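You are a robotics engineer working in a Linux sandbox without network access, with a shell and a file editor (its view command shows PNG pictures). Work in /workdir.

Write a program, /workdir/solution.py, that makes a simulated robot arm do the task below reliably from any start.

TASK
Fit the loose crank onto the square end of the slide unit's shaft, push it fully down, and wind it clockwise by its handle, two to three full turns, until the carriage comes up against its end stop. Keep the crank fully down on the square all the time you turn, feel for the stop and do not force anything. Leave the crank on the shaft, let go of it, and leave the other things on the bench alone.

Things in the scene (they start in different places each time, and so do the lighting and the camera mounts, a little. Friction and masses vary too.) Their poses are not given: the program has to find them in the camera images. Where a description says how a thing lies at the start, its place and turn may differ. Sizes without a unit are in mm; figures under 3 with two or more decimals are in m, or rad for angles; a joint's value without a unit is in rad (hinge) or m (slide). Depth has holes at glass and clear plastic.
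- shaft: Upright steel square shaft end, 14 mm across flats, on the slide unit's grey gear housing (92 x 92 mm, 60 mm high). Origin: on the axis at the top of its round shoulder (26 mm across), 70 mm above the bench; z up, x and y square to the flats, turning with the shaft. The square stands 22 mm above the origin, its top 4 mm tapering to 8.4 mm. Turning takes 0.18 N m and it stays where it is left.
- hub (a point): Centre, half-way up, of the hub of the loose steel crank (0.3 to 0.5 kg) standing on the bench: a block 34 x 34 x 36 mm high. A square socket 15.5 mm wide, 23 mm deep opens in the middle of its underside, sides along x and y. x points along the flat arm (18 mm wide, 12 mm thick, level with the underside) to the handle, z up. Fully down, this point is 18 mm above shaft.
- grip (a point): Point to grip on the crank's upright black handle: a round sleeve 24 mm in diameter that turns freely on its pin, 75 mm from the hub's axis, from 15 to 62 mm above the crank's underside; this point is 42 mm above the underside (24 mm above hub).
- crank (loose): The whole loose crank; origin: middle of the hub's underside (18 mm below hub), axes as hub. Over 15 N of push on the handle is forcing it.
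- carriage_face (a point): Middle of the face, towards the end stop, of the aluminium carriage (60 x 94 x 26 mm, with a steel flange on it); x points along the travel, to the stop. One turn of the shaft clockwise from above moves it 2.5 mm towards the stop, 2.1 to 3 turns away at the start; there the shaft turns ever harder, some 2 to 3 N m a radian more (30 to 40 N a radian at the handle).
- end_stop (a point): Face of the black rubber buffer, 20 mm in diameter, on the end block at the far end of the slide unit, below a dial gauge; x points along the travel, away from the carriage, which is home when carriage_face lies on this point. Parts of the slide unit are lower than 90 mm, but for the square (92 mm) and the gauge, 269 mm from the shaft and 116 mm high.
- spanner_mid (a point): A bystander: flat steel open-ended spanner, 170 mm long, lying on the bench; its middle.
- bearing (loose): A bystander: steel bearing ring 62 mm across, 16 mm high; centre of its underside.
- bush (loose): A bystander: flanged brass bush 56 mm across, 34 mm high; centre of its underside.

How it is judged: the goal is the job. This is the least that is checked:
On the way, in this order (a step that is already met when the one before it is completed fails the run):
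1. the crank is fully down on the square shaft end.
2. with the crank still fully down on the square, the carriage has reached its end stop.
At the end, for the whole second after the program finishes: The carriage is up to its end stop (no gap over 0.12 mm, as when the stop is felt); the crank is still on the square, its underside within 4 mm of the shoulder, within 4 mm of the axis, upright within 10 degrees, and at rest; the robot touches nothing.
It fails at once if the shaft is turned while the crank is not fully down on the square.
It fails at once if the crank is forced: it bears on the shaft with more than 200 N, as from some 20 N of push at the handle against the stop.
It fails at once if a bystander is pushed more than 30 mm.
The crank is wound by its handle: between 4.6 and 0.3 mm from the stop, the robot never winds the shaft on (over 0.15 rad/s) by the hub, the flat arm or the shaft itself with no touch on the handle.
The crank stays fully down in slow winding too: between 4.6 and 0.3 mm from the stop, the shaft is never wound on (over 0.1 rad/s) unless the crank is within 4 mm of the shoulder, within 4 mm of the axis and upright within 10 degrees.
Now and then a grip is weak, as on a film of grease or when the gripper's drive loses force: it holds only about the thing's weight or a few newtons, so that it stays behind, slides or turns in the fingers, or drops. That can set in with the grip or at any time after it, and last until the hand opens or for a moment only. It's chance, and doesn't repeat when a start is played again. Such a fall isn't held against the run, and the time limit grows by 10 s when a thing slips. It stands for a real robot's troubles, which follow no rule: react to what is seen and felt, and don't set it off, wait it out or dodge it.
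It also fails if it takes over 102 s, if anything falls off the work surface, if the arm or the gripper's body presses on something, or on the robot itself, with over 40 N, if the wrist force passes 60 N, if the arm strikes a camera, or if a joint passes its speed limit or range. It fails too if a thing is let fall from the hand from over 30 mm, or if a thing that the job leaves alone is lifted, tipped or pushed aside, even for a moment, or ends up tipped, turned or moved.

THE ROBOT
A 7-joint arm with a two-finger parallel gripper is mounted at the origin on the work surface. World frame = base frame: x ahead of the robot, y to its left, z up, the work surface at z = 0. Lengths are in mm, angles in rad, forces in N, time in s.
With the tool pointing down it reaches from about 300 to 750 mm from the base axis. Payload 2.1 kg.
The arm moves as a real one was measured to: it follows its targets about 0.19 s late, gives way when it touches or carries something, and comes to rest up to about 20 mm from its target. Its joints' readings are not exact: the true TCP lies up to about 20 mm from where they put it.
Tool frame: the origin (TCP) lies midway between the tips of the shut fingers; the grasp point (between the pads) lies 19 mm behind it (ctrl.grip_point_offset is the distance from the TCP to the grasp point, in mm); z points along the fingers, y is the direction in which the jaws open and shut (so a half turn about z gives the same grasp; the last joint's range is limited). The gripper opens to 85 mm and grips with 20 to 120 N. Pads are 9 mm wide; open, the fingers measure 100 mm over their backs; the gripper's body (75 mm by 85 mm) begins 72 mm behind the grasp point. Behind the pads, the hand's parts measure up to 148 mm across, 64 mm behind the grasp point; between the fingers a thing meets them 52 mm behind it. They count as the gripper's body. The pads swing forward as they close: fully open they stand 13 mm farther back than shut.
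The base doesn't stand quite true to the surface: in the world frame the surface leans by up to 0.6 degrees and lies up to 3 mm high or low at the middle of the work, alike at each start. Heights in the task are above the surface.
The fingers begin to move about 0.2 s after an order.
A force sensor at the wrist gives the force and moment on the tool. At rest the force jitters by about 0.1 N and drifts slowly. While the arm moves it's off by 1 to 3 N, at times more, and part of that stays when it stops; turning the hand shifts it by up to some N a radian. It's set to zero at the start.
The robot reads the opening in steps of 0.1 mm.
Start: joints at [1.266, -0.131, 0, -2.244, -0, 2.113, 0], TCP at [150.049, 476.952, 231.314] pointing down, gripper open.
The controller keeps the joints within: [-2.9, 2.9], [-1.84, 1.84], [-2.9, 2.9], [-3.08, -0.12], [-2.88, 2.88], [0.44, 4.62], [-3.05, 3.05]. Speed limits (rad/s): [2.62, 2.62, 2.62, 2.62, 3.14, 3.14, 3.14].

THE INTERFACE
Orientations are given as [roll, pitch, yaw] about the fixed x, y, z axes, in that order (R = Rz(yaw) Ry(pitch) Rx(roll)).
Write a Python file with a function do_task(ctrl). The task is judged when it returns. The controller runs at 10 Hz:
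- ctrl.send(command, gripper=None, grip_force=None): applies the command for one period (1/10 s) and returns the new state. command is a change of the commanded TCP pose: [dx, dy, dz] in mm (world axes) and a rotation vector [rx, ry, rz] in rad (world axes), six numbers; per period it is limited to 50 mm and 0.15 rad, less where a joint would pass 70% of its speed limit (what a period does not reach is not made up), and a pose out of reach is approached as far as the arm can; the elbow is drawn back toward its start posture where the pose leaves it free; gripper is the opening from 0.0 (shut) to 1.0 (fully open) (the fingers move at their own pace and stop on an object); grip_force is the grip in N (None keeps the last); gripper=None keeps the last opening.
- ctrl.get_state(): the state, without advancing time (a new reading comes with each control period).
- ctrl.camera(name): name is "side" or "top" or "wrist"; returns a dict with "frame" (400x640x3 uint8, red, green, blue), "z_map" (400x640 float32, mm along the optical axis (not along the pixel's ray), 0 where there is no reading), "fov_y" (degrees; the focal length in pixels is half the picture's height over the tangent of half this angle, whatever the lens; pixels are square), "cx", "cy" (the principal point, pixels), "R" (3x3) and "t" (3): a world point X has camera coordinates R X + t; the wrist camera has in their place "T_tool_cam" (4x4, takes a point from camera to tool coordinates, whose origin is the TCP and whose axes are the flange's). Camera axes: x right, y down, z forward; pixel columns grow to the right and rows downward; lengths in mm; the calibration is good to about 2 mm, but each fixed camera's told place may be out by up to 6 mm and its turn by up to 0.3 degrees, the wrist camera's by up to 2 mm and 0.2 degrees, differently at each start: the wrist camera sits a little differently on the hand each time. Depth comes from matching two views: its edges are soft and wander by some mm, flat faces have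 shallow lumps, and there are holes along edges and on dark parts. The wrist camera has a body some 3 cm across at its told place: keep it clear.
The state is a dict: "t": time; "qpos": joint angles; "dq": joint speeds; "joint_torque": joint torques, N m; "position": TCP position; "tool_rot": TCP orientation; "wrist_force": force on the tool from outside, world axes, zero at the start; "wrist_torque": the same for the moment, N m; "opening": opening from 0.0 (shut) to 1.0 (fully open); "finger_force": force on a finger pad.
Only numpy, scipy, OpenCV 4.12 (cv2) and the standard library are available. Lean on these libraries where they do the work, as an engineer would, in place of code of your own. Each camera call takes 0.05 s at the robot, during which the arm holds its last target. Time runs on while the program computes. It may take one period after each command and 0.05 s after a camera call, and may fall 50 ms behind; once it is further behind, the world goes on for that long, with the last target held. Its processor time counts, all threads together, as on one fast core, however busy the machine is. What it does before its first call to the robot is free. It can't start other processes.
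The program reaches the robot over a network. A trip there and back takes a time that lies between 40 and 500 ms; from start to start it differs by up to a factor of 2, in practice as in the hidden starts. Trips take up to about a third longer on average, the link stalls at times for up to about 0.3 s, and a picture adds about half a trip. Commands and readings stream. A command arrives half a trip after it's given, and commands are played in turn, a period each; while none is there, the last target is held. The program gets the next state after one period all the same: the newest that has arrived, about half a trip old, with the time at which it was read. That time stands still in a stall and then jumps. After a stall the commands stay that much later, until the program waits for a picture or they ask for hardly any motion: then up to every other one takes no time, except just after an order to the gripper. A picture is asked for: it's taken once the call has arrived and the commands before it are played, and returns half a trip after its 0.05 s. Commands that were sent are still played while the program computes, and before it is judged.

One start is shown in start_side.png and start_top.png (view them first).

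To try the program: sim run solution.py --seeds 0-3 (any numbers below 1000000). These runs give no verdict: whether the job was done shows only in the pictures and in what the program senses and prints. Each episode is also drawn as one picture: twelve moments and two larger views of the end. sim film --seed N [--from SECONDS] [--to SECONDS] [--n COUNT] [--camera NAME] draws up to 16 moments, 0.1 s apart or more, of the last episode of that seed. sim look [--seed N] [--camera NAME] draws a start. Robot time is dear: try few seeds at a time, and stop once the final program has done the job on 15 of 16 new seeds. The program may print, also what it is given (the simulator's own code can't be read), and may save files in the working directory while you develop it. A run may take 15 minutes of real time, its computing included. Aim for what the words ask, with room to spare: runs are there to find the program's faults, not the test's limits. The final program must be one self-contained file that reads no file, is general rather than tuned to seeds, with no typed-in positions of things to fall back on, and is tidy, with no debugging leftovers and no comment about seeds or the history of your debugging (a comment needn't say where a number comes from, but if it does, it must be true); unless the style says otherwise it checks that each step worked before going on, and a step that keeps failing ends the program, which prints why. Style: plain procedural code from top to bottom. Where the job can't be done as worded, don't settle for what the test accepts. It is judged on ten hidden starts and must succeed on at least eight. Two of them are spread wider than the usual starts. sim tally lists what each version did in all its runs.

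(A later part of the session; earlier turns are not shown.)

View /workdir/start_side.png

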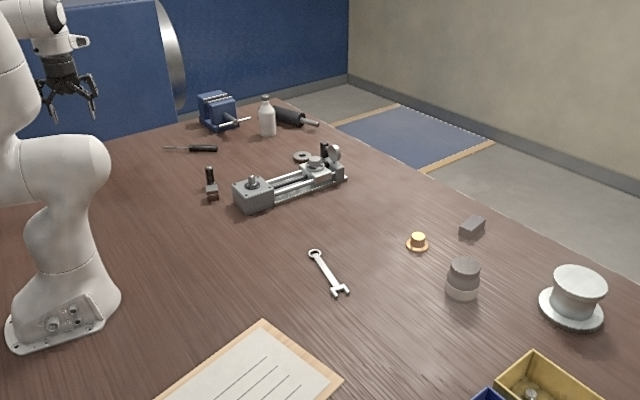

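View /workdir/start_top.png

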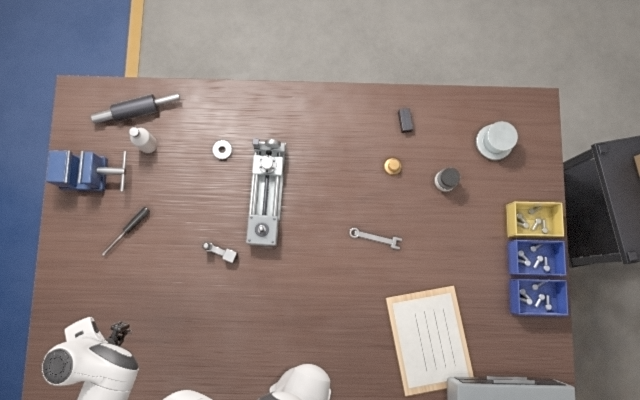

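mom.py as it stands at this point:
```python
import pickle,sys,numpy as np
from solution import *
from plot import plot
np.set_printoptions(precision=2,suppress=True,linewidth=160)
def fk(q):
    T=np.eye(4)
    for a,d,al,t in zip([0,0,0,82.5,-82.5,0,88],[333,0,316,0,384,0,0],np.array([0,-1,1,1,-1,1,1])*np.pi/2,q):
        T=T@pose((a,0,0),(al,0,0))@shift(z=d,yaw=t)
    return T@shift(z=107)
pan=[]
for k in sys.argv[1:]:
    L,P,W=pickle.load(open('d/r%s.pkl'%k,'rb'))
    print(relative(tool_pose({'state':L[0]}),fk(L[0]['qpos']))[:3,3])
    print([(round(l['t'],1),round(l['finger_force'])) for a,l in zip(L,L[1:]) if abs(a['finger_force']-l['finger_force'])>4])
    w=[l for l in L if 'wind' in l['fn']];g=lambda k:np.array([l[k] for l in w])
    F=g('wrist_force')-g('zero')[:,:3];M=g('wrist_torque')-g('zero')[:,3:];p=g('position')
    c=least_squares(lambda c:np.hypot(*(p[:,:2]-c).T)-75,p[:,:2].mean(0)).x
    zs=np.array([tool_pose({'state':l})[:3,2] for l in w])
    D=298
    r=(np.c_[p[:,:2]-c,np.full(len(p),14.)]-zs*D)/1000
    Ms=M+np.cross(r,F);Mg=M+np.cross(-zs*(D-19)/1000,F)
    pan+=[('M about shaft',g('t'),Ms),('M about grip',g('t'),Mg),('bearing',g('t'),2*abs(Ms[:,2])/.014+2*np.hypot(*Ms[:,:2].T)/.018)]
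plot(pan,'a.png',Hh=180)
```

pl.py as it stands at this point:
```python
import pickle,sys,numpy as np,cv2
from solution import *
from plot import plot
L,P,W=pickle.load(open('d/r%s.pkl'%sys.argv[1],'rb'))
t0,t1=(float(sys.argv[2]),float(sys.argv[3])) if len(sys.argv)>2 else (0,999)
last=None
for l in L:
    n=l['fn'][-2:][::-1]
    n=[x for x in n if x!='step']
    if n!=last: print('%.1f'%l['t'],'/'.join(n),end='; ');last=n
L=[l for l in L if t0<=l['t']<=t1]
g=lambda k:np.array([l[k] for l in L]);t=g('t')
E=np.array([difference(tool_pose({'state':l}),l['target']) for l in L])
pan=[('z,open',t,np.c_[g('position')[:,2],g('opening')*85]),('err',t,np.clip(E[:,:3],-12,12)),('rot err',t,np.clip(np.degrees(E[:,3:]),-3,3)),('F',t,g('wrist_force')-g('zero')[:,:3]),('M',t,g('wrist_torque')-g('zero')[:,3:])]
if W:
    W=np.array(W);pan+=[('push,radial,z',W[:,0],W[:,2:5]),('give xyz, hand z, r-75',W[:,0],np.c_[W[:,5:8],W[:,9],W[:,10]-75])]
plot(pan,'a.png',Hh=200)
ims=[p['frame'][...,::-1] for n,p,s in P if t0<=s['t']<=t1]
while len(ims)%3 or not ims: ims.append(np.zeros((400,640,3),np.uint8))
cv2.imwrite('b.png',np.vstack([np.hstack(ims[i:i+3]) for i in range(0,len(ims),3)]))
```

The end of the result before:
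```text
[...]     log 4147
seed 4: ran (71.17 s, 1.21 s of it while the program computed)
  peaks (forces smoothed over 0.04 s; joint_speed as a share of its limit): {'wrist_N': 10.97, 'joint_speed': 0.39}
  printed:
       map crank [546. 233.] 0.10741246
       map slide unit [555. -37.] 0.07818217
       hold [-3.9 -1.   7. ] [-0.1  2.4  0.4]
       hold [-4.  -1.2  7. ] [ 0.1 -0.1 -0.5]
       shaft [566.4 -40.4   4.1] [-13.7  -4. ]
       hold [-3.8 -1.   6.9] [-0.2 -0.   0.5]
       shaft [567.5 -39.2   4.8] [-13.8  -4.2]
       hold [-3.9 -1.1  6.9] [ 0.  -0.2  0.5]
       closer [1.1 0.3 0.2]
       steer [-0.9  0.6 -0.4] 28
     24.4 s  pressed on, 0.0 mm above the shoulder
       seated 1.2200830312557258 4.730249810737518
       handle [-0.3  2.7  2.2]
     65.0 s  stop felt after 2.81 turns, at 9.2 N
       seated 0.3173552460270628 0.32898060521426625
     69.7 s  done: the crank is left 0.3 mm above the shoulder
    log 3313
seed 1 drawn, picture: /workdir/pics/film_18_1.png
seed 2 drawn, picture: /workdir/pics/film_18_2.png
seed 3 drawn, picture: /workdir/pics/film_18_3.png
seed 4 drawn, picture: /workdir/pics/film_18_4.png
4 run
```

```bash
cd /workdir; python3 mom.py 6648 3194 4147; cp a.png c.png; python3 pl.py 3194
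```

View /workdir/a.png

View /workdir/b.png

View /workdir/c.png

```text
[   0.      0.   -191.43]
[(6.5, 13), (6.5, 102), (21.5, 0), (30.5, 51), (51.5, 32), (51.6, 0)]
[   0.      0.   -191.43]
[(6.8, 99), (23.7, 0), (33.3, 5), (33.4, 49), (67.1, 30), (67.2, 0)]
[  -0.      0.   -191.43]
[(7.5, 101), (22.9, 0), (32.4, 7), (32.5, 49), (57.4, 0)]
1.1 fit_crank/search_crank; 3.9 fit_crank/pick_up; 8.3 fit_crank/put_on_shaft; 24.2 wind_to_stop/inspect_crank; 26.5 wind_to_stop/take_handle; 33.6 wind_to_stop/wind; 66.7 wind_to_stop/set_fingers; 67.6 inspect_crank/rise_to; 68.2 inspect_crank; 68.3 inspect_crank/move; 69.0 inspect_crank/look;
```

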